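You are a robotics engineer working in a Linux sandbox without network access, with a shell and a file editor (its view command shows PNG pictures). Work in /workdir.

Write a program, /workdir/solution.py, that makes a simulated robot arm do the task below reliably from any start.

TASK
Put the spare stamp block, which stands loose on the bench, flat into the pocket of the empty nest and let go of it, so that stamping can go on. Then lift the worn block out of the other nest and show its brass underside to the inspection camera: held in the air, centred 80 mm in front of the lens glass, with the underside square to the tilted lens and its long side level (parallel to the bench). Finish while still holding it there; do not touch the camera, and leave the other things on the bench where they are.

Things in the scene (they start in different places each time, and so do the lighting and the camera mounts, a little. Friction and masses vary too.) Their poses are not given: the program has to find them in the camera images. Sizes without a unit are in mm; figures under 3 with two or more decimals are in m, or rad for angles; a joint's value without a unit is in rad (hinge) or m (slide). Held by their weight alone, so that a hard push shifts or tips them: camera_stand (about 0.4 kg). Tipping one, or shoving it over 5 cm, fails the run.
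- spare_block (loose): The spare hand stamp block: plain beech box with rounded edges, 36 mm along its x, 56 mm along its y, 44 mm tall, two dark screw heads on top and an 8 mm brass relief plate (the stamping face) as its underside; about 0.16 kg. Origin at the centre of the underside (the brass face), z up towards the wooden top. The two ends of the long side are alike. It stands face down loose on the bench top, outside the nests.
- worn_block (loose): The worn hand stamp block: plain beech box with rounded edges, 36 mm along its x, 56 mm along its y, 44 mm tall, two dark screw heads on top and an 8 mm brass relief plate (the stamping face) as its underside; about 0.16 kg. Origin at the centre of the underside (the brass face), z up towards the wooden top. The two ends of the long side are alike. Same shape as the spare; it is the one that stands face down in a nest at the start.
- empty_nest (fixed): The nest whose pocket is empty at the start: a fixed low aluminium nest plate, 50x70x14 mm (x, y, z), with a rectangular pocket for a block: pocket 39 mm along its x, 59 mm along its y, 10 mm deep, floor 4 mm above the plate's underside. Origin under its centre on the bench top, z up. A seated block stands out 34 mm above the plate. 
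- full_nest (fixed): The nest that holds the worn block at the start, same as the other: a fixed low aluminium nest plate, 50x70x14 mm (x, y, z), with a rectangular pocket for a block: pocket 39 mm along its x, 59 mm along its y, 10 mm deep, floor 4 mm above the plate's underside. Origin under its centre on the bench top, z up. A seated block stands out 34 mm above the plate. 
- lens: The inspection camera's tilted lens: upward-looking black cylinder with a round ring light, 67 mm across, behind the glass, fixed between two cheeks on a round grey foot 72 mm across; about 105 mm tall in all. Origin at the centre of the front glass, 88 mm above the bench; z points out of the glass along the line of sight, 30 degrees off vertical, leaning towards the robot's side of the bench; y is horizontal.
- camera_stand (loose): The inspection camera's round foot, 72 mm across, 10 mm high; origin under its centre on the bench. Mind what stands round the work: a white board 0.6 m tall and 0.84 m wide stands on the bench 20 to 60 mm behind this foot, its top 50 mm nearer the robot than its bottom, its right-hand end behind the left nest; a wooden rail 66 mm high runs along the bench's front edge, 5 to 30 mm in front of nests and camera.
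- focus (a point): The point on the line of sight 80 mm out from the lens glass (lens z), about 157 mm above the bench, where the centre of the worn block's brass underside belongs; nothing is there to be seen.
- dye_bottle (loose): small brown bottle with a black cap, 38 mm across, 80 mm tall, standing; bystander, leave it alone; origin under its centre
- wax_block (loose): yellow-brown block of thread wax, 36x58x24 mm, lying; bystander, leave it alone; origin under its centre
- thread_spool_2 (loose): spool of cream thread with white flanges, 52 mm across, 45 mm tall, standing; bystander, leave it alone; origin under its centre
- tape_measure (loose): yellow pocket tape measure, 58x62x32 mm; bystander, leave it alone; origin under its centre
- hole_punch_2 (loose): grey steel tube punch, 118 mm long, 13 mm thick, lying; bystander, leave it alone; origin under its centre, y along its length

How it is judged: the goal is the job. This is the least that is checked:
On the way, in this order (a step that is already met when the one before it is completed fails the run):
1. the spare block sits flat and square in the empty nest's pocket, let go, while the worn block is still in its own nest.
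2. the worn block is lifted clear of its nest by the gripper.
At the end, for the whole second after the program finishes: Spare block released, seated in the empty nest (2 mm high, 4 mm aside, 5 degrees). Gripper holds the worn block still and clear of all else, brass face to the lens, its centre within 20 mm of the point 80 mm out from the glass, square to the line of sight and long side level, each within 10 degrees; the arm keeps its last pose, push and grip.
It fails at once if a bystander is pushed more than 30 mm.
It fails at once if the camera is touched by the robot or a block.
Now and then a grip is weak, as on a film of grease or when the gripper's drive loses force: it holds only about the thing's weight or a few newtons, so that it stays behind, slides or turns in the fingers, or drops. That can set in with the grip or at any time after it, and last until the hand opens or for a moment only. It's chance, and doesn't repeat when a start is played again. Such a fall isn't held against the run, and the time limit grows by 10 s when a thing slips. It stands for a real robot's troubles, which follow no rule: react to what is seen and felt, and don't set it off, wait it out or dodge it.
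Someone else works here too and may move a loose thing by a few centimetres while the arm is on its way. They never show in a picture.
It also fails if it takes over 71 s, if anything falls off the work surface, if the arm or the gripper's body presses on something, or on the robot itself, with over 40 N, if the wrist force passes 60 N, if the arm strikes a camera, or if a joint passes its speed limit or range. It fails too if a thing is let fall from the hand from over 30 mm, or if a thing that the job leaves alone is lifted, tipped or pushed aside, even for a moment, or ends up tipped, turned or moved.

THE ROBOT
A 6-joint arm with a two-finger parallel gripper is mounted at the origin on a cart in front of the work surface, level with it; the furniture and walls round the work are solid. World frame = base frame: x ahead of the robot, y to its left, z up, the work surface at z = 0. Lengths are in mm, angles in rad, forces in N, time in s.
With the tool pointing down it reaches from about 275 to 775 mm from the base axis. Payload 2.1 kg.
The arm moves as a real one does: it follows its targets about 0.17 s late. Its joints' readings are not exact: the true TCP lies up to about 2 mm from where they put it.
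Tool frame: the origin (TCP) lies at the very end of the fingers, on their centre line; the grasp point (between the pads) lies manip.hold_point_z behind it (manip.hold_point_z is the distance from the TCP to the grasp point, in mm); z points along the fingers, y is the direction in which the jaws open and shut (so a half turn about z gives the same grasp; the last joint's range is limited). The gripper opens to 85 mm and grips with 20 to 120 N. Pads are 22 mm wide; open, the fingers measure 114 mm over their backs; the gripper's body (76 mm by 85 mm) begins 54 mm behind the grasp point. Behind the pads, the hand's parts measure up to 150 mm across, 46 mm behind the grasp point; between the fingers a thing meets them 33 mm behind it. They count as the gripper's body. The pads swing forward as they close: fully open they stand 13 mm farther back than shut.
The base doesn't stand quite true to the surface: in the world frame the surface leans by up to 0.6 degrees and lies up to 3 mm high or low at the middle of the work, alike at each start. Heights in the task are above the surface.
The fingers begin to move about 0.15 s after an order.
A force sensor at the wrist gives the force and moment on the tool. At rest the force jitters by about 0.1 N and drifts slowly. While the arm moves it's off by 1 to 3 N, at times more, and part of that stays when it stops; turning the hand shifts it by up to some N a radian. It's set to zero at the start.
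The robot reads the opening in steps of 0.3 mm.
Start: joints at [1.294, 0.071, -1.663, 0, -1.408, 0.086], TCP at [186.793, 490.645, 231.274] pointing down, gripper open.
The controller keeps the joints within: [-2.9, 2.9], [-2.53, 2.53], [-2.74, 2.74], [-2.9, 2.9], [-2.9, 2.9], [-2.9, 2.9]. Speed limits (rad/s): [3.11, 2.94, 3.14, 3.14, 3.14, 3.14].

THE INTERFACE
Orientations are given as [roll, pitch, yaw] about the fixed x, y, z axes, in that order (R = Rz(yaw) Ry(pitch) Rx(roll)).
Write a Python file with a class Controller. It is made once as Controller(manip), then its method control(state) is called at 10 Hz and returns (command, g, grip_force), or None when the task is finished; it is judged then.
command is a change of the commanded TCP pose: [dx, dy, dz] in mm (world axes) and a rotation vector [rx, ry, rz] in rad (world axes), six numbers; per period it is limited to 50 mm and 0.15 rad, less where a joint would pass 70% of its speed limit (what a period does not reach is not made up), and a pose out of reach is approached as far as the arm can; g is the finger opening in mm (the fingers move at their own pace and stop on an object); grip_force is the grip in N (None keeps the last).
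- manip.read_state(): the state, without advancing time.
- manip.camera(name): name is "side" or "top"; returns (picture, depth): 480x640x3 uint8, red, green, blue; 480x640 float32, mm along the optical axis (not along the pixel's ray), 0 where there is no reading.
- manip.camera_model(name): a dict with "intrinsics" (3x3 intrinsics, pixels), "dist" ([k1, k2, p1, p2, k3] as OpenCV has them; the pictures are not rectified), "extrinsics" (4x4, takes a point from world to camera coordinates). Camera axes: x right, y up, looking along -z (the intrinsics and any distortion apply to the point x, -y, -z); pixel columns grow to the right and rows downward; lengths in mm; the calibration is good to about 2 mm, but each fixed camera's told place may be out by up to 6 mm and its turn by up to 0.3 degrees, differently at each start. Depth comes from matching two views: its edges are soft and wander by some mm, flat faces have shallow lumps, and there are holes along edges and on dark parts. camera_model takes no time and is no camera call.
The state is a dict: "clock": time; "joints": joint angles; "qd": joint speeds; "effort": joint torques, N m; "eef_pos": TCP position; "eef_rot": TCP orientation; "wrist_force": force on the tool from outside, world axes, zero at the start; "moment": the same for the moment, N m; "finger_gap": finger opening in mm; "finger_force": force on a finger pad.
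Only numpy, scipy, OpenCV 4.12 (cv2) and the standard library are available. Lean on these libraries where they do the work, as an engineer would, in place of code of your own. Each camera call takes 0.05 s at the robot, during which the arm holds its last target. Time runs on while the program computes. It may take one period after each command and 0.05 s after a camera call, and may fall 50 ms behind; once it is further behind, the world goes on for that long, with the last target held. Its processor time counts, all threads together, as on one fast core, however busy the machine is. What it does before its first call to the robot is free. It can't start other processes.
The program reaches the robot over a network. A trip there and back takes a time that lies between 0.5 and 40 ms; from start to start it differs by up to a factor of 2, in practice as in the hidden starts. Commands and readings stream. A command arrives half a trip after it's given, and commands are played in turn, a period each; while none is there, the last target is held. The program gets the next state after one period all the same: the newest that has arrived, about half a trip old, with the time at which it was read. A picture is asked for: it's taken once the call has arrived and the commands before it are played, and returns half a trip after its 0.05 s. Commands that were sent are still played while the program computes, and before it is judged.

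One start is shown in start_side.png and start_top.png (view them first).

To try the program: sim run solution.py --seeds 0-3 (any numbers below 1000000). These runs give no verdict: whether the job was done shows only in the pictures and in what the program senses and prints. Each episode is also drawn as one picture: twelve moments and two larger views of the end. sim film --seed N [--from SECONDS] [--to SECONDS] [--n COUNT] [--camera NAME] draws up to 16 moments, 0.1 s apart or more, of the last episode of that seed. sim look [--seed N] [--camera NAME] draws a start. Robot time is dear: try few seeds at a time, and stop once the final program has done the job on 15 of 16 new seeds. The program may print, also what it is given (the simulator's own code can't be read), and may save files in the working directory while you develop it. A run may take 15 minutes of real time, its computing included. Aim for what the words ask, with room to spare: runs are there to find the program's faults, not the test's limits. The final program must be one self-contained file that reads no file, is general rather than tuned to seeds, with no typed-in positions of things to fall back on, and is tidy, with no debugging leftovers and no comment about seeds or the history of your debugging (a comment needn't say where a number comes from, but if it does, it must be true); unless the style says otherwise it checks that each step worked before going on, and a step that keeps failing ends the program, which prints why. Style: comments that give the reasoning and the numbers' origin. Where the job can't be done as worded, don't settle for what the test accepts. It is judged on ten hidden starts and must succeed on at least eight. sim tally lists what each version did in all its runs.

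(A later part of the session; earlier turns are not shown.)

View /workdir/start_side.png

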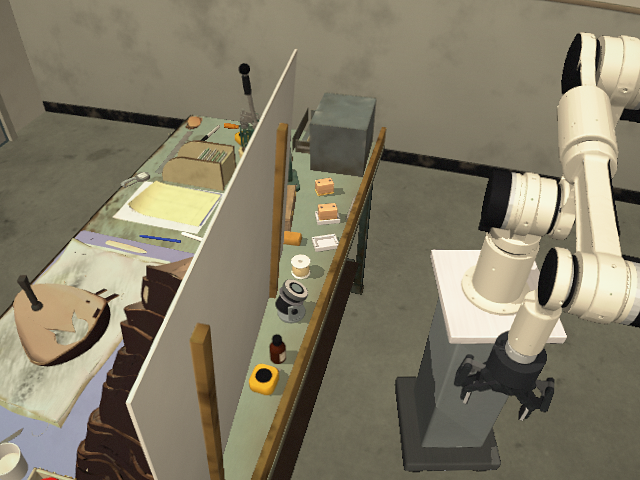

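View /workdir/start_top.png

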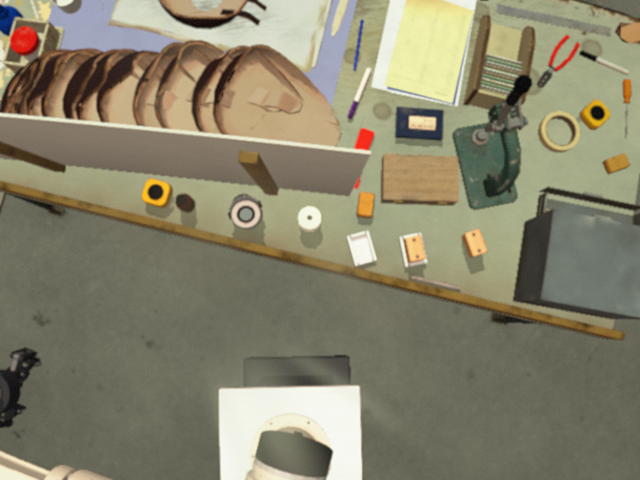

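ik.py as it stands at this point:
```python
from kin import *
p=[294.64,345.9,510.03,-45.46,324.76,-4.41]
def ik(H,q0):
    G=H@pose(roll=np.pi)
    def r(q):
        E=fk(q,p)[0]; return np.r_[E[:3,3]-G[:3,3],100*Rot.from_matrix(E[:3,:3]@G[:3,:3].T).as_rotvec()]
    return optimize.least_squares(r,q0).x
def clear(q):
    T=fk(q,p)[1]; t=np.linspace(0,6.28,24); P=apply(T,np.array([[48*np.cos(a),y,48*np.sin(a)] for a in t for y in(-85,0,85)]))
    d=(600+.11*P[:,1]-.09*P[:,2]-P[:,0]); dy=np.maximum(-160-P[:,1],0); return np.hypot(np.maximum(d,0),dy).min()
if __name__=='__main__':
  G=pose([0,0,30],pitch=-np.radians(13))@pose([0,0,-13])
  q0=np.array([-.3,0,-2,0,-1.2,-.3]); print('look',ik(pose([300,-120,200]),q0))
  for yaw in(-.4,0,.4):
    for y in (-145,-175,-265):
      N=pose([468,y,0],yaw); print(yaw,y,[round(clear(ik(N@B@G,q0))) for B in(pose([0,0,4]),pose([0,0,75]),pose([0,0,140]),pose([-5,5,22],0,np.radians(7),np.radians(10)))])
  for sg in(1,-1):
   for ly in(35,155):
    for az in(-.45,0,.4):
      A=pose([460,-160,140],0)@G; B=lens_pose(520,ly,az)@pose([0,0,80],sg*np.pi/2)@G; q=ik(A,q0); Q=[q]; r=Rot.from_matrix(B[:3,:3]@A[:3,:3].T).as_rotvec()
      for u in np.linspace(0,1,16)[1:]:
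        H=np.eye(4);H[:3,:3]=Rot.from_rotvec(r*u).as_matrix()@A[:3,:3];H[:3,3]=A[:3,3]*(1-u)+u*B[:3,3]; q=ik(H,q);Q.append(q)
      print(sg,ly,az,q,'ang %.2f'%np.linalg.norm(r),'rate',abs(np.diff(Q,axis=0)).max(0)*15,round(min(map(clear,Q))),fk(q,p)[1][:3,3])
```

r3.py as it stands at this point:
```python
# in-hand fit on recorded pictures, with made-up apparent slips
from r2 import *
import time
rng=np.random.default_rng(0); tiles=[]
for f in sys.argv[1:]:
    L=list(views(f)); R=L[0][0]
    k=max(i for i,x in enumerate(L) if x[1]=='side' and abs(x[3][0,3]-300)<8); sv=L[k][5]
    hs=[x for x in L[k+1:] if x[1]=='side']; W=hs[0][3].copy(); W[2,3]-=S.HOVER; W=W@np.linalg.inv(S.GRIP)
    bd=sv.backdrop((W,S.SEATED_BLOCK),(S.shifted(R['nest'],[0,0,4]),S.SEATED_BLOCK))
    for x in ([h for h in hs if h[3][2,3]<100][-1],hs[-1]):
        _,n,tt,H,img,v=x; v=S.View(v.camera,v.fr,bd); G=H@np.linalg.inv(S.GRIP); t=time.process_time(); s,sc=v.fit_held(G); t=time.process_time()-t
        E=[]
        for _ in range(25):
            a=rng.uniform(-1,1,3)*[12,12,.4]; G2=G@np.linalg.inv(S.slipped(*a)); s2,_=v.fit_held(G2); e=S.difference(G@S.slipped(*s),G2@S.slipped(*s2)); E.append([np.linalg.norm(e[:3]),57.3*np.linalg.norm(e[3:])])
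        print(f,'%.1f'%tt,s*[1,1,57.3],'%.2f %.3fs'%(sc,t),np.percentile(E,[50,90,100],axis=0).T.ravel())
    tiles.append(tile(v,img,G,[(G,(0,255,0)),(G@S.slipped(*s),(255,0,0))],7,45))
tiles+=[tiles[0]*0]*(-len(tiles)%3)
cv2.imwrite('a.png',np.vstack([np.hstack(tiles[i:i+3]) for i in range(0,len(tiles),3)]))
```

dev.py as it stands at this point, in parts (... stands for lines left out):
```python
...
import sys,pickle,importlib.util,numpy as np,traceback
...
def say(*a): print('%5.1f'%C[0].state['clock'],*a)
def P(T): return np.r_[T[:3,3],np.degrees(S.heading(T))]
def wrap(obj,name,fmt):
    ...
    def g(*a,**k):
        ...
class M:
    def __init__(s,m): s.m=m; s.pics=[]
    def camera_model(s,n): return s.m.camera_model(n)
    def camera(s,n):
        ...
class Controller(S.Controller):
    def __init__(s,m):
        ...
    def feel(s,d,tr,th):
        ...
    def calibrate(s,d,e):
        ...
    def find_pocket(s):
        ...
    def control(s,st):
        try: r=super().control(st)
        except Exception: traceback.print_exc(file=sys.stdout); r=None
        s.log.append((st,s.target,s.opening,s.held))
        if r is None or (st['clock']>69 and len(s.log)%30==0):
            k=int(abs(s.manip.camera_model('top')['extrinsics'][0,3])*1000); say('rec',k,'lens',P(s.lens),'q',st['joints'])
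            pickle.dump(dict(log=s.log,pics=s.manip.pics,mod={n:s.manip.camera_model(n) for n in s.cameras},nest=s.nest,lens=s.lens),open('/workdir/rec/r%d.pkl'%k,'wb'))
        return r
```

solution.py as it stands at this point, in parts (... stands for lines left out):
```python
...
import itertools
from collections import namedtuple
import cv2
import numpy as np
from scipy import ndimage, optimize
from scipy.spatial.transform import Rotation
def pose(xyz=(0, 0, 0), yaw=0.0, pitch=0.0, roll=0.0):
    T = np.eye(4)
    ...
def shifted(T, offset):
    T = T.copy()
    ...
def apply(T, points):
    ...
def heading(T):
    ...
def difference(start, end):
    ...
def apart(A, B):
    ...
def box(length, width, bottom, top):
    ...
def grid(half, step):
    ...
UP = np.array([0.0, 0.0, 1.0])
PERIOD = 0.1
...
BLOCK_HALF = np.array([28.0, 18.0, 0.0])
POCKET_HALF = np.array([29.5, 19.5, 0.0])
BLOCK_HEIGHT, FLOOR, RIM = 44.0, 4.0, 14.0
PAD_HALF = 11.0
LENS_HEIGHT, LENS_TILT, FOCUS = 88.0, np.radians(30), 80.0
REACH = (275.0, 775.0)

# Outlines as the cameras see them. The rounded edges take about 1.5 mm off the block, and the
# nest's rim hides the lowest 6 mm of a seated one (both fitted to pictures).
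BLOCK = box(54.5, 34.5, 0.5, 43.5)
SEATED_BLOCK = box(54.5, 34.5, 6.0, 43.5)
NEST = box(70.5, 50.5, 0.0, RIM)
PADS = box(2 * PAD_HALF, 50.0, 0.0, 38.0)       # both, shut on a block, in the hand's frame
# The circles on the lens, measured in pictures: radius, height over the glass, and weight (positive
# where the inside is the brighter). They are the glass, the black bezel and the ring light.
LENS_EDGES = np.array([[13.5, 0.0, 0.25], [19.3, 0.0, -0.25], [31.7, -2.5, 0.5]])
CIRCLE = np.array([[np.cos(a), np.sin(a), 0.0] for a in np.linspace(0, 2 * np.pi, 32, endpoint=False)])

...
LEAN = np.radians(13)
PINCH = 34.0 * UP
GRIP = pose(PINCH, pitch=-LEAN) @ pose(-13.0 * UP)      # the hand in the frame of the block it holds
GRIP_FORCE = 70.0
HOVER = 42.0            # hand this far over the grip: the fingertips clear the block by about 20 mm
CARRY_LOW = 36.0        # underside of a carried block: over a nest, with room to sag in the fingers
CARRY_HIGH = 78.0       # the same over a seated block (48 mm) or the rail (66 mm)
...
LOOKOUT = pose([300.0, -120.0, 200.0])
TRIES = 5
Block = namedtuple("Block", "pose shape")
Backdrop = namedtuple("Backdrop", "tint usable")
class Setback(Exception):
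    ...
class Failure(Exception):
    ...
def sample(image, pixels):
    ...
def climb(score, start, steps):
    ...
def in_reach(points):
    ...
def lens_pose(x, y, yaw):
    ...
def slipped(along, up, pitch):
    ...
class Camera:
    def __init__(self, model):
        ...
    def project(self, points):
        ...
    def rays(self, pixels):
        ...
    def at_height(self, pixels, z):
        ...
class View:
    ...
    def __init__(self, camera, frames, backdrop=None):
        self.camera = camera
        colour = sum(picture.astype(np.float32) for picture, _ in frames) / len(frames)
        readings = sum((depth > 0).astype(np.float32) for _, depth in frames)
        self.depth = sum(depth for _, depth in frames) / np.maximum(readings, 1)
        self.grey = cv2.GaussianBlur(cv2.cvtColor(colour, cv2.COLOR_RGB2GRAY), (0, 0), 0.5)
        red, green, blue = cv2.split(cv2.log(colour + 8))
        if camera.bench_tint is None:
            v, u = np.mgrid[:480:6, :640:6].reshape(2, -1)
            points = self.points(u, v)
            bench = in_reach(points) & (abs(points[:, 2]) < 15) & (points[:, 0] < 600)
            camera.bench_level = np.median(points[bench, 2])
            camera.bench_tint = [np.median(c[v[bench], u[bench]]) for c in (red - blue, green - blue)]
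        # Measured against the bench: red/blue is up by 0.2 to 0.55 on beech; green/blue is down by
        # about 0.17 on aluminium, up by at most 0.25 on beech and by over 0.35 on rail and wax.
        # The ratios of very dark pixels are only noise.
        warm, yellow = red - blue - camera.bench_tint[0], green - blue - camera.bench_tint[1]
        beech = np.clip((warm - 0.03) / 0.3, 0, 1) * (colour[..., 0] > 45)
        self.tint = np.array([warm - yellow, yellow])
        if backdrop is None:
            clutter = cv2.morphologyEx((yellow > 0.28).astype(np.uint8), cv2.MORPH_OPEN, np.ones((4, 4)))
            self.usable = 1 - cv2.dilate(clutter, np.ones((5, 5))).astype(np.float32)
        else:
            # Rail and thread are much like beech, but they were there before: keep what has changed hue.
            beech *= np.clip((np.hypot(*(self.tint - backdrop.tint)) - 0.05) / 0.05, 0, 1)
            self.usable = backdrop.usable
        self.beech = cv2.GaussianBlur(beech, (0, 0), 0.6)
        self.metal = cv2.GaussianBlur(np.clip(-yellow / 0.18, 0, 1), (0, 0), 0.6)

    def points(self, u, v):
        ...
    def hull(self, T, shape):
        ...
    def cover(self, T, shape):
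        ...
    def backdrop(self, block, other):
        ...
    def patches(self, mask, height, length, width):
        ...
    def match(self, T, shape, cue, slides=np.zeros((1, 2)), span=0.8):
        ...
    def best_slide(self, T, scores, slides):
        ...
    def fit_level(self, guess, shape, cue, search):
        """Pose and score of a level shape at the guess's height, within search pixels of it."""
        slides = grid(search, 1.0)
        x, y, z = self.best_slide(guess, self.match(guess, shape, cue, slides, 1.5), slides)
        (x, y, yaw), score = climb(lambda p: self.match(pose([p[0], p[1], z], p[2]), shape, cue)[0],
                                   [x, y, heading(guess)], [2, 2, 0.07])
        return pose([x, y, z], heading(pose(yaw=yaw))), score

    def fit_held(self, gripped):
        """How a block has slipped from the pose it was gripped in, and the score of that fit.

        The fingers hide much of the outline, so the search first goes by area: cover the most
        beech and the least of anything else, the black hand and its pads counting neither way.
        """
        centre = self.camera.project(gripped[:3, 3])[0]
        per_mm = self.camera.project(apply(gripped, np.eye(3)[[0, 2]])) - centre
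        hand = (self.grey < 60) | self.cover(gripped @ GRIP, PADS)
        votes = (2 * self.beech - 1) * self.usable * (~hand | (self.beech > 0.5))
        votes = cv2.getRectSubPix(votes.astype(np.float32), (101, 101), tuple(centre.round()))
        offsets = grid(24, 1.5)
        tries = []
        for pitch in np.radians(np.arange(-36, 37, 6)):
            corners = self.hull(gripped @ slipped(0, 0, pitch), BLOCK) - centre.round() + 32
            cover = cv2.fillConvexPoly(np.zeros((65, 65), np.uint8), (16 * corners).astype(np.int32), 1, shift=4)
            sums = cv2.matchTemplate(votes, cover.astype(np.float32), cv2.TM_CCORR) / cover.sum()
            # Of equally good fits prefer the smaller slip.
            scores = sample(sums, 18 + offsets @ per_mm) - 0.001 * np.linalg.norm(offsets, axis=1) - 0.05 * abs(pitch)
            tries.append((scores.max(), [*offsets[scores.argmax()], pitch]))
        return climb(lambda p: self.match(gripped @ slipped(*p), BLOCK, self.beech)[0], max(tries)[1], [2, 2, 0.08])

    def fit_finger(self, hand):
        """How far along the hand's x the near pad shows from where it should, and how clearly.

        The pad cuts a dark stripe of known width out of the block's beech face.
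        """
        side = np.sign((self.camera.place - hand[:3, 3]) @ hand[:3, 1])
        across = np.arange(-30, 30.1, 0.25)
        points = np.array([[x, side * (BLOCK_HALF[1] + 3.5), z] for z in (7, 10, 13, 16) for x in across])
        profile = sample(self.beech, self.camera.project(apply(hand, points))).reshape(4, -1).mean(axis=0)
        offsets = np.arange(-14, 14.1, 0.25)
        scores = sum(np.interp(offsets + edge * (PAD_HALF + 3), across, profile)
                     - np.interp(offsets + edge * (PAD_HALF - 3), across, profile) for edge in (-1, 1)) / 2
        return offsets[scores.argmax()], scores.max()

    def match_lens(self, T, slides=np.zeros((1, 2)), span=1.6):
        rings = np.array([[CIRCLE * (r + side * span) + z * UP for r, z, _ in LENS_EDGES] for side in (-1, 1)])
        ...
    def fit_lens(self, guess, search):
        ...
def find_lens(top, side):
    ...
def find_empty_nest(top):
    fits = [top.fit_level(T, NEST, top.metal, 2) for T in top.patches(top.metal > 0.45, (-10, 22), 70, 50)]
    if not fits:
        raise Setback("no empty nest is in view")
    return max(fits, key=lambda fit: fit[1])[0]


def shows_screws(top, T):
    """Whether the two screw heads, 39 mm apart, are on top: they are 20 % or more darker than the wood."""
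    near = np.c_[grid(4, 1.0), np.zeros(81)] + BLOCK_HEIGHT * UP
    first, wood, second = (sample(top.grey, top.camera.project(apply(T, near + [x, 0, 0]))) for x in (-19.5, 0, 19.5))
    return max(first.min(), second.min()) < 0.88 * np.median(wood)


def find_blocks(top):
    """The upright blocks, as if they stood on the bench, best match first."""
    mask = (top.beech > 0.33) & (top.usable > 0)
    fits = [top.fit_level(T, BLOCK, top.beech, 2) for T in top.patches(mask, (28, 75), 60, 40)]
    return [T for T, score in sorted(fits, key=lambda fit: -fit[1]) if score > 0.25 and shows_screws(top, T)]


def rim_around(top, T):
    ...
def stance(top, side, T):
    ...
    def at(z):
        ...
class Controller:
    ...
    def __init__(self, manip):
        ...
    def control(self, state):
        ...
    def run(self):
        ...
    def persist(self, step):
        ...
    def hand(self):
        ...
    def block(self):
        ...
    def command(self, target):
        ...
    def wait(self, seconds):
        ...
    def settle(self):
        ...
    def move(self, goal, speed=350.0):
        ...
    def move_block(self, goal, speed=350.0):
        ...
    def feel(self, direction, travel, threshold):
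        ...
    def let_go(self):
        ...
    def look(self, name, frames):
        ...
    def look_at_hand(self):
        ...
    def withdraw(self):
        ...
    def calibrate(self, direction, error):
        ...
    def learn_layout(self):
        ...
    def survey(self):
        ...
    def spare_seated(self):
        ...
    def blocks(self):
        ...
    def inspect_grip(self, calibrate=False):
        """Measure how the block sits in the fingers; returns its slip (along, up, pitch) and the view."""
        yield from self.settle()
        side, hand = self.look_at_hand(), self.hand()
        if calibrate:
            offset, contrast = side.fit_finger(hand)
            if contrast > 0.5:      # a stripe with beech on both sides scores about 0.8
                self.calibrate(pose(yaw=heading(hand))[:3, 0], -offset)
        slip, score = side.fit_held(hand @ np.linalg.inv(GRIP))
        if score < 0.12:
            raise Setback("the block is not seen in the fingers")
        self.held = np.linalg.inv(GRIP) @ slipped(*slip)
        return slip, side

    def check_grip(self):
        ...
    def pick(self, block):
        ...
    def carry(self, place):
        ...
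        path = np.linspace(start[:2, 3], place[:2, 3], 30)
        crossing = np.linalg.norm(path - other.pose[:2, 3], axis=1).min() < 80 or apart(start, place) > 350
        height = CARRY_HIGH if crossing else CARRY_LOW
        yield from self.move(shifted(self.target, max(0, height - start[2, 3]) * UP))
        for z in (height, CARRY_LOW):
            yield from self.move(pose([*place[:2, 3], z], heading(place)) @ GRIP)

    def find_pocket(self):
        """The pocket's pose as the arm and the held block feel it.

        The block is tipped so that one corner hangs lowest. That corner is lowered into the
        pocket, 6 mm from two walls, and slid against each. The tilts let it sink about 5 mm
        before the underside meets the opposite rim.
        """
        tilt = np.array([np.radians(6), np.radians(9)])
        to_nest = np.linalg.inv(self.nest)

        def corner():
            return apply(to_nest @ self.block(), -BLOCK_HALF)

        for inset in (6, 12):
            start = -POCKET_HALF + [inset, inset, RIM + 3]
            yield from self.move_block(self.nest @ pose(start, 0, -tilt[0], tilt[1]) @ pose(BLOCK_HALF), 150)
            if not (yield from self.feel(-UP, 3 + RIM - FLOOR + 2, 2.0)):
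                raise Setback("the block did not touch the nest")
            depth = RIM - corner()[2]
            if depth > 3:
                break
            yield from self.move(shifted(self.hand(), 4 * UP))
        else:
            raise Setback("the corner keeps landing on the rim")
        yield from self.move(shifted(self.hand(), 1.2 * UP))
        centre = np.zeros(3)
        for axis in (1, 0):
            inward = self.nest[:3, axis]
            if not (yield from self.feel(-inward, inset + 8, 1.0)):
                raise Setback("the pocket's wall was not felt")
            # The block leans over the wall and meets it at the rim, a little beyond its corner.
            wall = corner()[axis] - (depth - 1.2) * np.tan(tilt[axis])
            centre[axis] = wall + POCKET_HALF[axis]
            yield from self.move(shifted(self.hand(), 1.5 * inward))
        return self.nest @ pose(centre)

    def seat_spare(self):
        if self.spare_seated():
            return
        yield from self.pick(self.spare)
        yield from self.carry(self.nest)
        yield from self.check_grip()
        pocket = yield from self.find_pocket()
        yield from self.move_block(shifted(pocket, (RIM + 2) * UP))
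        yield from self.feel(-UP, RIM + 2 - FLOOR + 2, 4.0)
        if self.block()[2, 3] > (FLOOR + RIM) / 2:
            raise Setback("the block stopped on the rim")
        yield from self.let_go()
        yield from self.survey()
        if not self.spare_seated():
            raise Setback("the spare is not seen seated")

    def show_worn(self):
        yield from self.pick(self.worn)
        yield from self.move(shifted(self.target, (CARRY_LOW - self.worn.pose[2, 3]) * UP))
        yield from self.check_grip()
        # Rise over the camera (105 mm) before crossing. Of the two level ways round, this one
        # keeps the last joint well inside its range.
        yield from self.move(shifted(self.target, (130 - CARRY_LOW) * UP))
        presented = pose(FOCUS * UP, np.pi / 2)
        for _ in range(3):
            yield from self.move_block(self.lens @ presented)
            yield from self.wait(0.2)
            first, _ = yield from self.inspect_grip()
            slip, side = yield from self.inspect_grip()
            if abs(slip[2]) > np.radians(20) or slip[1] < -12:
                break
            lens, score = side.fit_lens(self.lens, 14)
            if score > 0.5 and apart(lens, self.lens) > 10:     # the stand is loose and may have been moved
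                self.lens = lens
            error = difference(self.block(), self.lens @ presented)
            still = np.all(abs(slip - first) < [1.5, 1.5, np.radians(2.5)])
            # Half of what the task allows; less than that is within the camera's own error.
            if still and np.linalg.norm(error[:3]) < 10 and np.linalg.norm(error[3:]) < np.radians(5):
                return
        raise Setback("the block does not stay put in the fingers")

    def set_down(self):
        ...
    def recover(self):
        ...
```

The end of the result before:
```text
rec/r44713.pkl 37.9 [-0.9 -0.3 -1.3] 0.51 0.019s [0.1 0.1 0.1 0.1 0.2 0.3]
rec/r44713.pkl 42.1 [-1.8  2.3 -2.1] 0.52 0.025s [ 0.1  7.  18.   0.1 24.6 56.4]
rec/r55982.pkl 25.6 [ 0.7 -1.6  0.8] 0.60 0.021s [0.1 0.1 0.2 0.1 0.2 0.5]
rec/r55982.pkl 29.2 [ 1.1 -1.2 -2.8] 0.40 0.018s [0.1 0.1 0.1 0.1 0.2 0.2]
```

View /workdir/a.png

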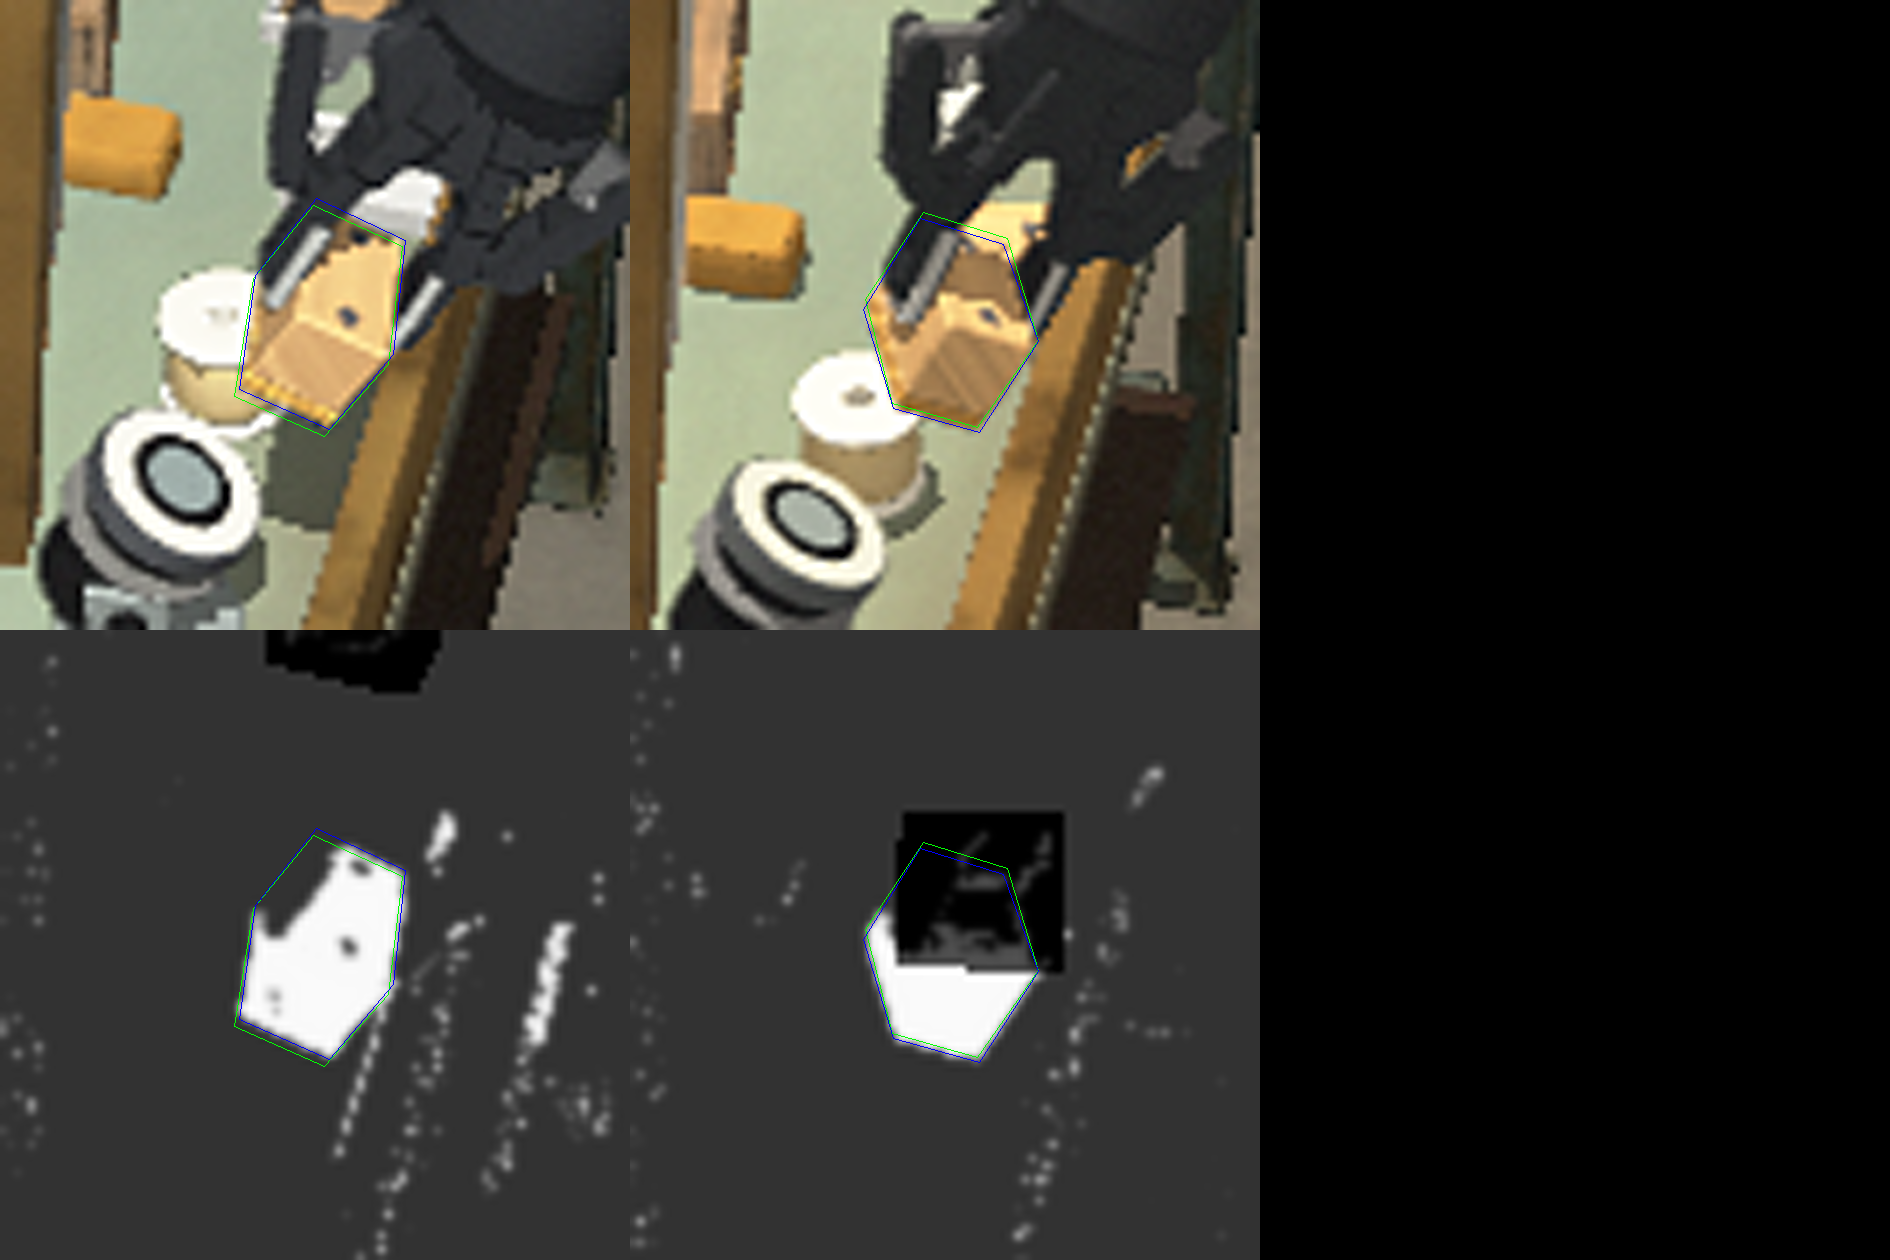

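```bash
cd /workdir; python3 - <<'E'
exec(open('ed.py').read())
rep("""        self.held = np.linalg.inv(GRIP) @ slipped(*slip)
""","""        # A turn under 3 degrees is within this fit's own error, and more likely none at all.
        self.held = np.linalg.inv(GRIP) @ slipped(slip[0], slip[1], slip[2] * (abs(slip[2]) > np.radians(3)))
""")
save()
E
cat dev.py > dev2.py; cat >> dev2.py <<'E'
    def let_go(s):
        if s.held is not None and S.apart(s.block(),s.nest)<8:
            mid=S.shifted(s.hand(),3*S.UP)
            for ax in (0,1):
                for sg in (1,-1):
                    yield from s.move(mid); yield from s.feel(s.nest[:3,ax]*sg,4,1.0)
            yield from s.move(S.shifted(mid,-2.5*S.UP))
        yield from super().let_go()
E
sim run dev2.py --seeds 3-5
```

```text
seed 3: stopped at 71.00 s: out of time (71.0 s)
  peaks (forces smoothed over 0.04 s; joint_speed as a share of its limit): {'wrist_N': 18.86, 'joint_speed': 0.44}; upsets: ['spare_block was moved 25 mm at 2.7 s']
  printed:
    4.6 s, seat_spare: the block is no longer where it was
      7.0 stance [ 457.4 -396.2    0.   -32.1] seated=False nest [ 450.2 -176.3    0.   -15. ]
     11.2 cal 6.6 [3.4 5.4 0. ]
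     14.1 fit_finger 4.8 0.84
     14.1 cal -4.8 [-0.7  7.9  0. ]
     14.1 fit_held [-4.4 -2.5 -0.8] 0.53 pad 70
     16.6 feel [-0. -0. -1.] True moved 12.2 block in nest [ 4.6  4.3 12.9] F [-2.9 -0.4 12.6] pad 72
     18.6 feel [-0.3 -1.  -0. ] True moved 7.2 block in nest [ 4.6 -2.9 14.4] F [ 3.4  6.5 -1.5] pad 71
     20.4 feel [-1.   0.3  0. ] True moved 6.7 block in nest [-2.  -1.4 15.3] F [ 4.9 -1.6 -2.1] pad 70
     20.6 pocket [-0.7 -2. ]
     23.6 feel [-0. -0. -1.] True moved 12.7 block in nest [ 0.6 -2.   2.9] F [-2.8  0.7 17.6] pad 73
     24.6 feel [ 1.  -0.3 -0. ] True moved 1.0 block in nest [ 1.3 -1.8  5.5] F [-4.5  1.1 -1.7] pad 71
     25.6 feel [-1.   0.3  0. ] True moved 1.5 block in nest [-0.1 -1.8  6.4] F [ 0.  -0.2 -2.2] pad 71
     26.9 feel [0.3 1.  0. ] True moved 1.7 block in nest [ 0.8 -0.2  6.2] F [-3.2 -8.8 -2.5] pad 71
     28.1 feel [-0.3 -1.  -0. ] True moved 3.1 block in nest [ 0.7 -3.3  6.1] F [ 2.2  9.3 -1.1] pad 71
     30.9 stance [ 449.  -169.2    4.   -14.5] seated=True nest [ 449.5 -168.5    0.   -15. ]
     35.6 fit_finger 0.5 0.79
     35.6 cal -0.5 [-0.9  7.9  0. ]
     35.6 fit_held [ 0.8 -1.6  0.1] 0.54 pad 70
     38.9 fit_held [12.   8.9 -7.2] 0.54 pad 70
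     39.3 fit_held [12.4  9.2 -6.8] 0.55 pad 70
     40.2 fit_held [23.1  8.4 26.8] 0.46 pad 70
     40.6 fit_held [12.7 11.4 -0.3] 0.54 pad 70
     41.5 fit_held [12.2  9.2 -7.2] 0.53 pad 70
     41.9 fit_held [12.1  9.3 -7.6] 0.54 pad 70
    41.9 s, show_worn: the block does not stay put in the fingers
     45.9 fit_held [ 0.5  0.  -1.5] 0.59 pad 70
     47.6 feel [-0. -0. -1.] True moved 11.2 block in nest [  82.7 -228.2    0.9] F [-2.6  1.  12.1] pad 72
     50.8 stance [ 470.3 -410.     0.   -31.6] seated=False nest [ 449.3 -168.4    0.   -15. ]
     55.0 cal 0.4 [-0.9  8.1  0. ]
     55.9 fit_finger 0.5 0.69
     55.9 cal -0.5 [-1.   8.3  0. ]
     55.9 fit_held [-0.4 -0.6 -0.1] 0.59 pad 70
     59.9 fit_held [19.7 12.7 13.9] 0.56 pad 70
     60.3 fit_held [ 13.1   9.  -29.4] 0.43 pad 70
    60.3 s, show_worn: the block does not stay put in the fingers
     64.3 fit_held [-0.6 -0.3 -1.3] 0.57 pad 70
     66.0 feel [-0. -0. -1.] True moved 11.3 block in nest [  81.5 -227.9    0.6] F [-1.4  1.   9.3] pad 72
     69.2 stance [ 469.1 -408.7    0.   -31.3] seated=False nest [ 449.2 -168.     0.   -15. ]
seed 4: ran (35.33 s)
  peaks (forces smoothed over 0.04 s; joint_speed as a share of its limit): {'wrist_N': 19.38, 'joint_speed': 0.43}
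  printed:
      6.2 cal -3.3 [-1.7 -2.6  0. ]
      9.2 fit_finger -3.2 0.74
      9.2 cal 3.2 [ 2.1 -4.9  0. ]
      9.2 fit_held [ 5.9 -0.2  1.4] 0.59 pad 75
     11.4 feel [-0. -0. -1.] True moved 9.7 block in nest [ 4.6  4.1 16.4] F [-2.8  0.4 12.4] pad 77
     12.9 feel [ 0.3 -1.  -0. ] True moved 4.0 block in nest [ 4.4  0.1 17.6] F [-1.   6.6 -0.4] pad 76
     14.7 feel [-1.  -0.3 -0. ] True moved 6.6 block in nest [-2.2  1.6 18.3] F [ 5.8  3.  -1.7] pad 75
     14.9 pocket [-0.5  1.5]
     17.4 feel [-0. -0. -1.] True moved 9.6 block in nest [0.2 1.3 6.7] F [-4.3  1.4 18.3] pad 78
     18.5 feel [1.  0.3 0. ] True moved 1.1 block in nest [1.2 1.7 9.6] F [-4.9 -1.6 -1.1] pad 76
     19.8 feel [-1.  -0.3 -0. ] True moved 3.2 block in nest [-1.9  1.1 10.6] F [ 6.9  3.8 -2.7] pad 75
     21.0 feel [-0.3  1.   0. ] True moved 1.9 block in nest [ 0.6  2.9 10.4] F [ 1.8 -6.4 -2.7] pad 75
     22.1 feel [ 0.3 -1.  -0. ] True moved 2.6 block in nest [0.1 0.3 9.6] F [-0.9  5.5 -0.9] pad 75
     25.0 stance [ 459.  -158.9    4.    17.4] seated=True nest [ 458.3 -157.6    0.    17.5]
     29.8 fit_finger 1.2 0.79
     29.8 cal -1.2 [ 1.3 -4.2  0. ]
     29.8 fit_held [-0.2 -0.4  1.1] 0.57 pad 70
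     33.6 fit_held [-1.6  2.1 -1.7] 0.45 pad 70
     34.0 fit_held [-1.7  2.3 -1.3] 0.45 pad 70
    Done: the spare is seated and the worn block is held before the lens.
     34.0 rec 53218 lens [523.3  69.4  88.   -3.7] q [ 0.2 -0.5 -2.4  0.1 -0.8 -1.5]
seed 5: ran (35.7 s, 0.06 s of it while the program computed)
  peaks (forces smoothed over 0.04 s; joint_speed as a share of its limit): {'wrist_N': 12.74, 'joint_speed': 0.49}
  printed:
      6.1 cal -0.1 [ 0.  -0.1  0. ]
      8.5 fit_finger 0.5 0.82
      8.5 cal -0.5 [-0.5 -0.4  0. ]
      8.5 fit_held [-1.  -0.8 -0.6] 0.56 pad 70
     10.8 feel [-0. -0. -1.] True moved 12.0 block in nest [ 4.4  4.4 14.5] F [-0.8 -0.   8.5] pad 71
     12.6 feel [-0.2 -1.  -0. ] True moved 6.6 block in nest [ 4.5 -2.2 15.9] F [2.1 4.8 0.2] pad 61
     14.4 feel [-1.   0.2  0. ] True moved 7.3 block in nest [-2.7 -0.7 16.3] F [ 1.9 -0.6 -1.2] pad 60
     14.6 pocket [-1.2 -1.1]
     17.3 feel [-0. -0. -1.] True moved 11.4 block in nest [-0.7 -1.1  4.6] F [-0.7 -0.8  6.5] pad 62
     18.5 feel [ 1.  -0.2 -0. ] True moved 2.7 block in nest [ 1.8 -0.8  7.6] F [-0.6  0.  -1.6] pad 61
     19.6 feel [-1.   0.2  0. ] True moved 3.8 block in nest [-2.3 -1.1  8.1] F [ 1.7 -0.7 -1.6] pad 61
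     20.8 feel [0.2 1.  0. ] True moved 2.2 block in nest [-0.5  1.   8. ] F [-0.4 -6.4 -2.9] pad 61
     22.0 feel [-0.2 -1.  -0. ] True moved 3.5 block in nest [-0.7 -2.5  7.6] F [ 3.   7.7 -0.3] pad 61
     25.1 stance [ 466.5 -284.5    4.   -11.4] seated=True nest [ 465.4 -282.1   -0.   -12.1]
     29.7 fit_finger 0.0 0.85
     29.7 cal -0.0 [-0.5 -0.4  0. ]
     29.7 fit_held [-1.5 -0.1  1. ] 0.50 pad 71
     34.0 fit_held [-0.7  1.9 -3.9] 0.53 pad 37
     34.3 fit_held [-0.7  1.8 -3.7] 0.53 pad 37
    Done: the spare is seated and the worn block is held before the lens.
     34.3 rec 53372 lens [526.2  55.3  88.    6.9] q [ 0.  -0.5 -2.3  0.4 -0.8 -1.9]
seed 3 drawn, picture: /workdir/pics/film_30_3.png
seed 4 drawn, picture: /workdir/pics/film_30_4.png
seed 5 drawn, picture: /workdir/pics/film_30_5.png
3 run
```

```bash
cd /workdir; python3 - <<'E'
exec(open('ed.py').read())
between("    def fit_held","    def fit_finger",'''    def fit_held(self, gripped):
        """How a block has slipped from the pose it was gripped in, and the score of its outline there.

        The fingers hide much of the outline, so the search first goes by area: cover the most
        beech and the least of anything else, the black hand and its pads counting neither way.
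        Seen end on, the outline shows neither a turn nor a slide along the line of sight. The
        screw heads give the turn, and of equally good fits the smaller slip is taken.
        """
        centre = self.camera.project(gripped[:3, 3])[0]
        per_mm = self.camera.project(apply(gripped, np.eye(3)[[0, 2]])) - centre
        hand = (self.grey < 60) | self.cover(gripped @ GRIP, PADS)
        votes = (2 * self.beech - 1) * self.usable * (~hand | (self.beech > 0.5))
        votes = cv2.getRectSubPix(votes.astype(np.float32), (101, 101), tuple(centre.round()))
        spots = cv2.morphologyEx(self.grey, cv2.MORPH_BLACKHAT, np.ones((5, 5))) / (self.grey + 20)
        spots = cv2.GaussianBlur(np.minimum(spots, 1) * (cv2.blur(self.wood, (7, 7)) > 0.6), (0, 0), 0.7)

        def score(slip):
            T = gripped @ slipped(*slip)
            return (self.match(T, BLOCK, self.beech)[0] + 0.3 * sample(spots, self.camera.project(apply(T, SCREWS))).sum()
                    - 0.006 * np.hypot(*slip[:2]) - 0.15 * abs(slip[2]))

        offsets, starts = grid(24, 1.5), [np.zeros(3)]
        for pitch in np.radians(np.arange(-36, 37, 4)):
            corners = self.hull(gripped @ slipped(0, 0, pitch), BLOCK) - centre.round() + 32
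            cover = cv2.fillConvexPoly(np.zeros((65, 65), np.uint8), (16 * corners).astype(np.int32), 1, shift=4)
            areas = cv2.matchTemplate(votes, cover.astype(np.float32), cv2.TM_CCORR) / cover.sum()
            best = (sample(areas, 18 + offsets @ per_mm) - 0.002 * np.linalg.norm(offsets, axis=1)).argmax()
            starts.append([*offsets[best], pitch])
        fits = [climb(score, start, [2, 2, 0.08]) for start in sorted(starts, key=score)[-3:]]
        slip, _ = max(fits, key=lambda fit: fit[1])
        return slip, self.match(gripped @ slipped(*slip), BLOCK, self.beech)[0]

''')
rep("        beech = np.clip((warm - 0.03) / 0.3, 0, 1) * (colour[..., 0] > 45)\n","        self.wood = beech = np.clip((warm - 0.03) / 0.3, 0, 1) * (colour[..., 0] > 45)\n")
rep("beech *= np.clip(","beech = beech * np.clip(")
rep("NEST = box(70.5","SCREWS = np.array([[-19.5, 0, BLOCK_HEIGHT], [19.5, 0, BLOCK_HEIGHT]])       # measured in pictures\nNEST = box(70.5")
between("def shows_screws","def find_blocks",'''def shows_screws(top, T):
    """Whether the two screw heads are on top: they are 20 % or more darker than the wood between."""
    near = np.c_[grid(4, 1.0), np.zeros(81)]
    first, second, wood = (sample(top.grey, top.camera.project(apply(T, near + spot)))
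                           for spot in (*SCREWS, BLOCK_HEIGHT * UP))
    return max(first.min(), second.min()) < 0.88 * np.median(wood)


''')
between("    def find_pocket","    def show_worn",'''    def find_pocket(self):
        """The pocket's pose as the arm and the held block feel it, at a height inside the pocket.

        The block is tipped so that one corner hangs lowest. That corner is lowered into the
        pocket, 6 mm from two walls, and slid against each. The tilts let it sink 5 mm, half the
        pocket's depth, before the underside meets the opposite rim. It is the corner nearest the
        robot on the right: tipping that way keeps the wrist off the board and the hand off the rail.
        """
        tilt = np.radians([6, 9])
        to_nest = np.linalg.inv(self.nest)

        def corner():
            return apply(to_nest @ self.block(), -BLOCK_HALF)

        # No wall to be felt means that the corner came down on the rim: try again further in.
        for inset in (6, 12):
            start = -POCKET_HALF + [inset, inset, RIM + 3]
            yield from self.move_block(self.nest @ pose(start, 0, -tilt[0], tilt[1]) @ pose(BLOCK_HALF), 150)
            if not (yield from self.feel(-UP, 3 + RIM - FLOOR + 3, 2.0)):
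                raise Setback("the block did not touch the nest")
            centre = corner()
            yield from self.move(shifted(self.hand(), 1.2 * UP))
            for axis in (1, 0):
                inward = self.nest[:3, axis]
                if not (yield from self.feel(-inward, inset + 8, 1.0)):
                    break
                # The block leans over the wall and meets it at the rim, 4 mm above its corner.
                centre[axis] = corner()[axis] - 4 * np.tan(tilt[axis]) + POCKET_HALF[axis]
                yield from self.move(shifted(self.hand(), 1.5 * inward))
            else:
                return self.nest @ pose(centre)
            yield from self.move(shifted(self.hand(), 7 * UP))
        raise Setback("the pocket's walls were not felt")

    def seat_spare(self):
        if self.spare_seated():
            return
        yield from self.pick(self.spare)
        yield from self.carry(self.nest)
        yield from self.check_grip()
        pocket = yield from self.find_pocket()
        # From where the corner sank to, the rim is 5 mm up and the floor 5 mm down.
        yield from self.move_block(shifted(pocket, 8 * UP))
        yield from self.feel(-UP, 8 + 5 + 2, 4.0)
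        if self.block()[2, 3] > pocket[2, 3] + 1:
            raise Setback("the block stopped on the rim")
        yield from self.let_go()
        yield from self.survey()
        if not self.spare_seated():
            raise Setback("the spare is not seen seated")

''')
save()
r=open('r3.py').read()
r=r.replace("k=max(i for i,x in enumerate(L) if x[1]=='side' and abs(x[3][0,3]-300)<8); sv=L[k][5]","e=min([i for i,x in enumerate(L) if x[3][2,3]>150 and x[3][0,3]>400] or [len(L)-1]); L=L[:e+1]; k=max(i for i,x in enumerate(L) if x[1]=='side' and abs(x[3][0,3]-300)<8); sv=L[k][5]")
r=r.replace("s2,_=v.fit_held(G2);","v.cover=lambda T,sh:S.View.cover(v,H,sh); s2,_=v.fit_held(G2);").replace("[12,12,.4]; G2","[8,8,.35]; a[1]=-abs(a[1]); G2").replace("7,45","6,30").replace('%3','%5').replace('i+3','i+5').replace('),3)','),5)')
open('r3.py','w').write(r)
E
OMP_NUM_THREADS=1 python3 r3.py rec/r*.pkl
```

View /workdir/a.png

```text
rec/r44713.pkl 37.9 [-0.1 -0.6 -0. ] 0.51 0.046s [0.2 0.3 0.5 0.2 0.4 0.6]
rec/r44713.pkl 42.1 [-1.6  2.  -0.4] 0.52 0.058s [0.6 1.5 1.6 0.2 0.7 0.8]
rec/r53218.pkl 29.8 [ 0.4 -0.   0.3] 0.57 0.047s [0.3 0.5 0.6 0.3 0.7 0.8]
rec/r53218.pkl 33.6 [-1.7  1.1 -0.1] 0.43 0.055s [0.8 1.1 1.3 1.6 1.9 1.9]
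rec/r53372.pkl 29.7 [-1.7 -0.2  0.2] 0.50 0.047s [0.5 0.6 0.7 0.9 1.6 1.7]
rec/r53372.pkl 34.0 [-0.4  1.7 -2.1] 0.53 0.054s [0.2 0.5 0.6 0.8 1.6 1.8]
rec/r55982.pkl 25.6 [ 0.2 -1.5 -0. ] 0.59 0.055s [0.3 0.4 0.5 0.5 0.9 1.2]
rec/r55982.pkl 29.2 [ 1.4 -1.5  0.1] 0.39 0.047s [0.5 0.7 1.1 1.  1.7 3. ]
```

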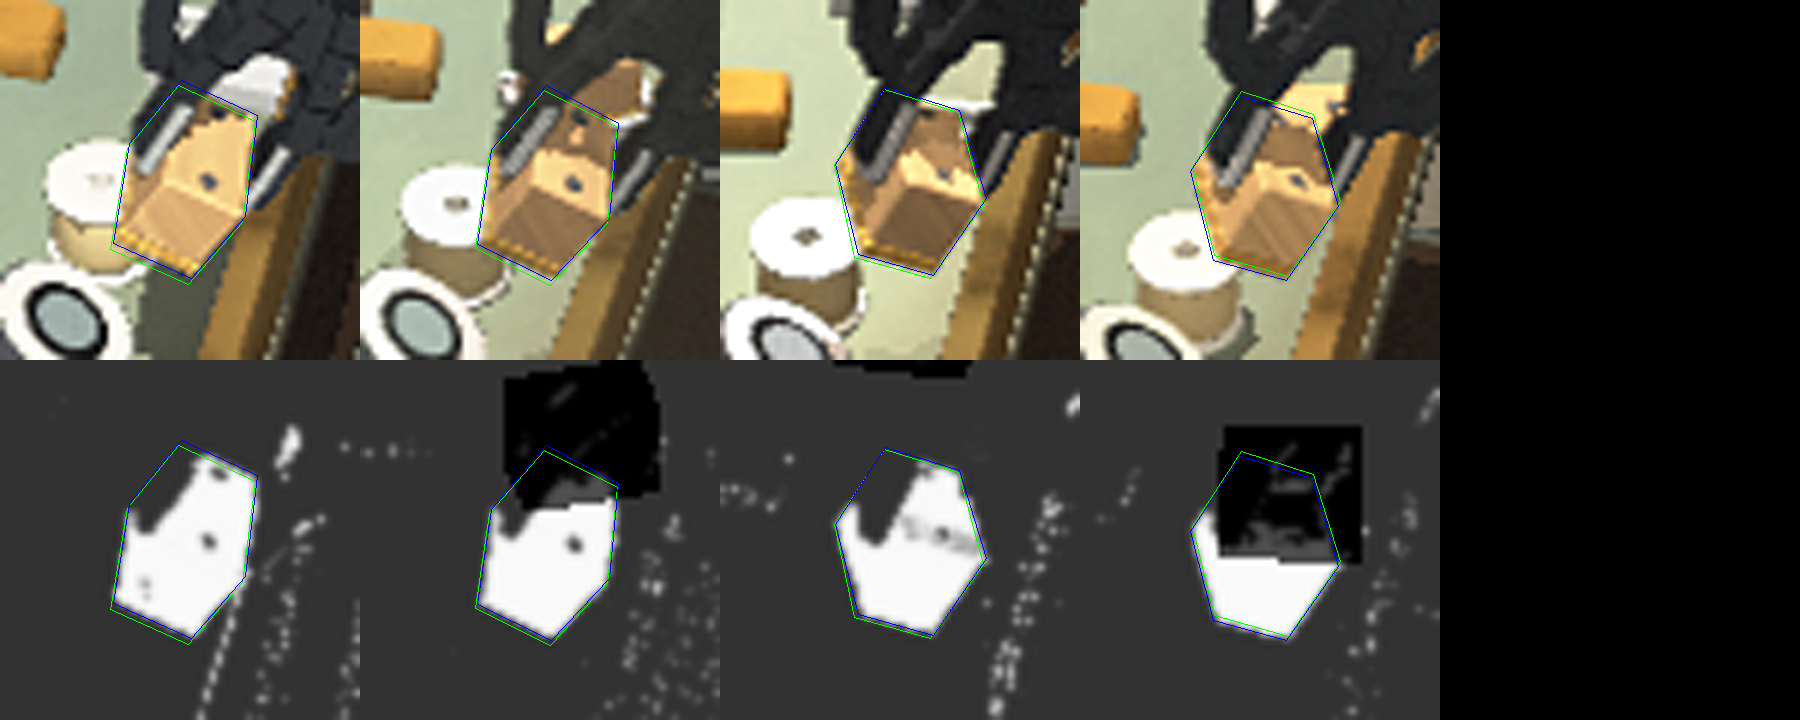

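```bash
cd /workdir; python3 - <<'E'
exec(open('ed.py').read())
rep("            still = np.all(abs(slip - first) < [1.5, 1.5, np.radians(2.5)])\n","            still = np.all(abs(slip - first) < [2, 2, np.radians(3)])\n")
save()
d=open('dev.py').read().replace("st['clock']>69 and len(s.log)%30==0","st['clock']>62 and len(s.log)%50==0"); open('dev.py','w').write(d)
E
cat > clr.py <<'E'
# modelled wrist-to-board clearance, joint ranges and peak force along recorded runs
import sys; from ik import *
for f in sys.argv[1:]:
    R=pickle.load(open(f,'rb')); Q=np.array([l[0]['joints'] for l in R['log']]); c=[clear(q) for q in Q[::2]]
    F=np.array([np.linalg.norm(l[0]['wrist_force']) for l in R['log']]); V=abs(np.array([l[0]['qd'] for l in R['log']]))
    print(f,'board %.0f at %.1f'%(min(c),R['log'][2*np.argmin(c)][0]['clock']),'|q|',abs(Q).max(0),'F %.0f at %.1f'%(F.max(),R['log'][F.argmax()][0]['clock']),'qd',V.max().round(2))
E
sim run dev.py --seeds 3,6,7,8 2>&1 | grep -v -e ' cal ' -e drawn; python3 clr.py rec/r*.pkl
```

```text
seed 3: ran (37.17 s, 0.12 s of it while the program computed)
  peaks (forces smoothed over 0.04 s; joint_speed as a share of its limit): {'wrist_N': 18.32, 'joint_speed': 0.44}; upsets: ['spare_block was moved 25 mm at 2.7 s']
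  printed:
    4.6 s, seat_spare: the block is no longer where it was
      7.0 stance [ 457.4 -396.2    0.   -32.1] seated=False nest [ 450.2 -176.3    0.   -15. ]
     14.1 fit_finger 4.8 0.84
     14.1 fit_held [-3.8 -2.8  0. ] 0.53 pad 70
     16.6 feel [-0. -0. -1.] True moved 12.3 block in nest [ 4.5  4.4 12.7] F [-2.2 -0.4  9.6] pad 72
     18.6 feel [-0.3 -1.  -0. ] True moved 7.3 block in nest [ 4.5 -2.8 14.2] F [ 3.4  6.5 -1.4] pad 71
     20.2 feel [-1.   0.3  0. ] True moved 6.0 block in nest [-1.4 -1.4 15.1] F [ 4.4 -1.9 -2.3] pad 70
     20.4 pocket [ 0.1 -1.7]
     23.4 feel [-0. -0. -1.] True moved 11.8 block in nest [ 1.3 -1.7  2.6] F [-3.2  0.7 17. ] pad 73
     26.1 stance [ 448.8 -167.9    4.   -14.5] seated=True nest [ 449.5 -168.5    0.   -15. ]
     30.8 fit_finger 0.5 0.79
     30.8 fit_held [ 0.4 -1.5 -0.4] 0.54 pad 70
     34.0 fit_held [12.   7.2 -1.4] 0.53 pad 70
     34.4 fit_held [12.9  7.8 -1.1] 0.54 pad 70
     35.4 fit_held [11.8  6.6  0. ] 0.53 pad 70
     35.8 fit_held [11.4  6.3 -0. ] 0.53 pad 70
    Done: the spare is seated and the worn block is held before the lens.
     35.8 rec 53850 lens [528.9 122.6  88.  -21.2] q [ 0.5 -0.5 -2.4 -0.4 -0.7 -0.6]
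seed 6: ran (30.91 s, 0.07 s of it while the program computed)
  peaks (forces smoothed over 0.04 s; joint_speed as a share of its limit): {'wrist_N': 14.78, 'joint_speed': 0.41}
  printed:
      8.4 fit_finger 1.0 0.81
      8.4 fit_held [-1.9 -1.7 -0.7] 0.55 pad 71
     11.0 feel [-0. -0. -1.] True moved 12.5 block in nest [ 4.6  4.2 13.3] F [-3.3 -0.1 14.7] pad 73
     12.8 feel [-0.1 -1.  -0. ] True moved 6.3 block in nest [ 4.6 -2.1 14.7] F [1.3 5.6 0.7] pad 71
     14.5 feel [-1.   0.1  0. ] True moved 6.0 block in nest [-1.3 -0.6 15.4] F [ 4.6 -1.1 -2. ] pad 70
     14.7 pocket [ 0.2 -1. ]
     17.5 feel [-0. -0. -1.] True moved 11.3 block in nest [ 0.8 -1.   3.5] F [-2.   0.4  9.9] pad 72
     20.4 stance [ 473.9 -280.2    4.    -7.8] seated=True nest [ 473.2 -279.1    0.    -8.2]
     24.9 fit_finger 0.2 0.84
     24.9 fit_held [ 0.5 -1.1 -0. ] 0.49 pad 70
     29.1 fit_held [ 1.7 -0.2 -0.2] 0.50 pad 70
     29.5 fit_held [ 1.6 -0.2 -0.2] 0.50 pad 70
    Done: the spare is seated and the worn block is held before the lens.
     29.5 rec 80838 lens [520.6 131.1  88.    5. ] q [ 0.3 -0.5 -2.3  0.2 -0.8 -1.6]
seed 7: ran (31.5 s, 0.06 s of it while the program computed)
  peaks (forces smoothed over 0.04 s; joint_speed as a share of its limit): {'wrist_N': 19.03, 'joint_speed': 0.49}
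  printed:
      9.0 fit_finger 1.2 0.78
      9.0 fit_held [-2.1 -2.4 -0. ] 0.50 pad 70
     11.6 feel [-0. -0. -1.] True moved 12.2 block in nest [ 4.6  4.3 13.1] F [-1.6 -1.1 14. ] pad 72
     13.5 feel [ 0.2 -1.  -0. ] True moved 7.3 block in nest [ 4.5 -3.1 14.3] F [-0.9  5.2 -0.4] pad 70
     15.4 feel [-1.  -0.2 -0. ] True moved 7.3 block in nest [-2.7 -1.6 15.3] F [ 6.2  0.9 -2.1] pad 70
     15.6 pocket [-1.2 -1.9]
     18.5 feel [-0. -0. -1.] True moved 12.2 block in nest [-0.3 -2.2  2.9] F [-3.7  0.3 18.5] pad 73
     21.2 stance [ 457.  -151.1    4.    12.2] seated=True nest [ 457.4 -150.9    0.    10.9]
     25.9 fit_finger 0.5 0.83
     25.9 fit_held [ 0.1 -2.  -0.7] 0.60 pad 70
     29.7 fit_held [ 3.   1.2 -1.4] 0.50 pad 70
     30.1 fit_held [ 3.7  2.  -2.1] 0.51 pad 70
    Done: the spare is seated and the worn block is held before the lens.
     30.1 rec 77769 lens [529.5 109.8  88.  -11.5] q [ 0.4 -0.5 -2.4 -0.1 -0.7 -0.9]
seed 8: ran (35.31 s, 0.06 s of it while the program computed)
  peaks (forces smoothed over 0.04 s; joint_speed as a share of its limit): {'wrist_N': 17.05, 'joint_speed': 0.47}; upsets: ['spare_block was moved 16 mm at 3.0 s']
  printed:
    4.5 s, seat_spare: the block is no longer where it was
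      6.9 stance [ 453.2 -403.6    0.   -35.1] seated=False nest [ 467.2 -294.2   -0.    -6.2]
     13.0 fit_finger 3.8 0.80
     13.0 fit_held [-2.9 -5.5  0.9] 0.59 pad 76
     15.5 feel [-0. -0. -1.] True moved 10.9 block in nest [ 4.6  4.2 14. ] F [-1.9  1.1 11.6] pad 77
     17.2 feel [-0.1 -1.  -0. ] True moved 5.8 block in nest [ 4.5 -1.5 15.3] F [ 0.6  6.9 -0.8] pad 76
     18.9 feel [-1.   0.1  0. ] True moved 6.1 block in nest [-1.5  0.  16. ] F [ 3.8  1.1 -1.9] pad 75
     19.1 pocket [ 0.1 -0.4]
     22.0 feel [-0. -0. -1.] True moved 11.5 block in nest [ 1.  -0.7  4. ] F [-2.9  2.8 16.5] pad 78
     24.9 stance [ 470.4 -287.1    4.    -2.8] seated=True nest [ 468.5 -285.3   -0.    -6.2]
     29.5 fit_finger 0.2 0.78
     29.5 fit_held [-0.6 -1.6  1.1] 0.49 pad 70
     33.5 fit_held [ 0.4 -2.5 -0.9] 0.56 pad 70
     33.9 fit_held [ 0.3 -2.4 -0.7] 0.56 pad 70
    Done: the spare is seated and the worn block is held before the lens.
     33.9 rec 57373 lens [528.5  99.   88.   19. ] q [ 0.  -0.4 -2.2  0.5 -0.9 -2.2]
4 run
rec/r44713.pkl board 41 at 31.9 |q| [1.29 0.61 2.38 0.36 1.45 1.59] F 47 at 36.7 qd 1.49
rec/r53218.pkl board 39 at 7.8 |q| [1.29 0.63 2.38 0.45 1.45 1.45] F 29 at 28.6 qd 1.34
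rec/r53372.pkl board 45 at 23.7 |q| [1.29 0.65 2.35 0.4  1.45 1.93] F 30 at 28.5 qd 1.51
rec/r53850.pkl board 48 at 12.7 |q| [1.29 0.66 2.38 0.37 1.45 0.73] F 32 at 29.6 qd 1.38
rec/r55982.pkl board 42 at 7.5 |q| [1.29 0.64 2.36 0.44 1.45 2.04] F 30 at 24.4 qd 1.35
rec/r57373.pkl board 43 at 23.6 |q| [1.29 0.71 2.4  0.48 1.45 2.18] F 30 at 28.3 qd 1.46
rec/r77769.pkl board 38 at 7.8 |q| [1.29 0.64 2.39 0.44 1.45 1.62] F 24 at 24.7 qd 1.53
rec/r80838.pkl board 31 at 3.3 |q| [1.29 0.6  2.36 0.41 1.45 1.55] F 25 at 23.8 qd 1.28
```

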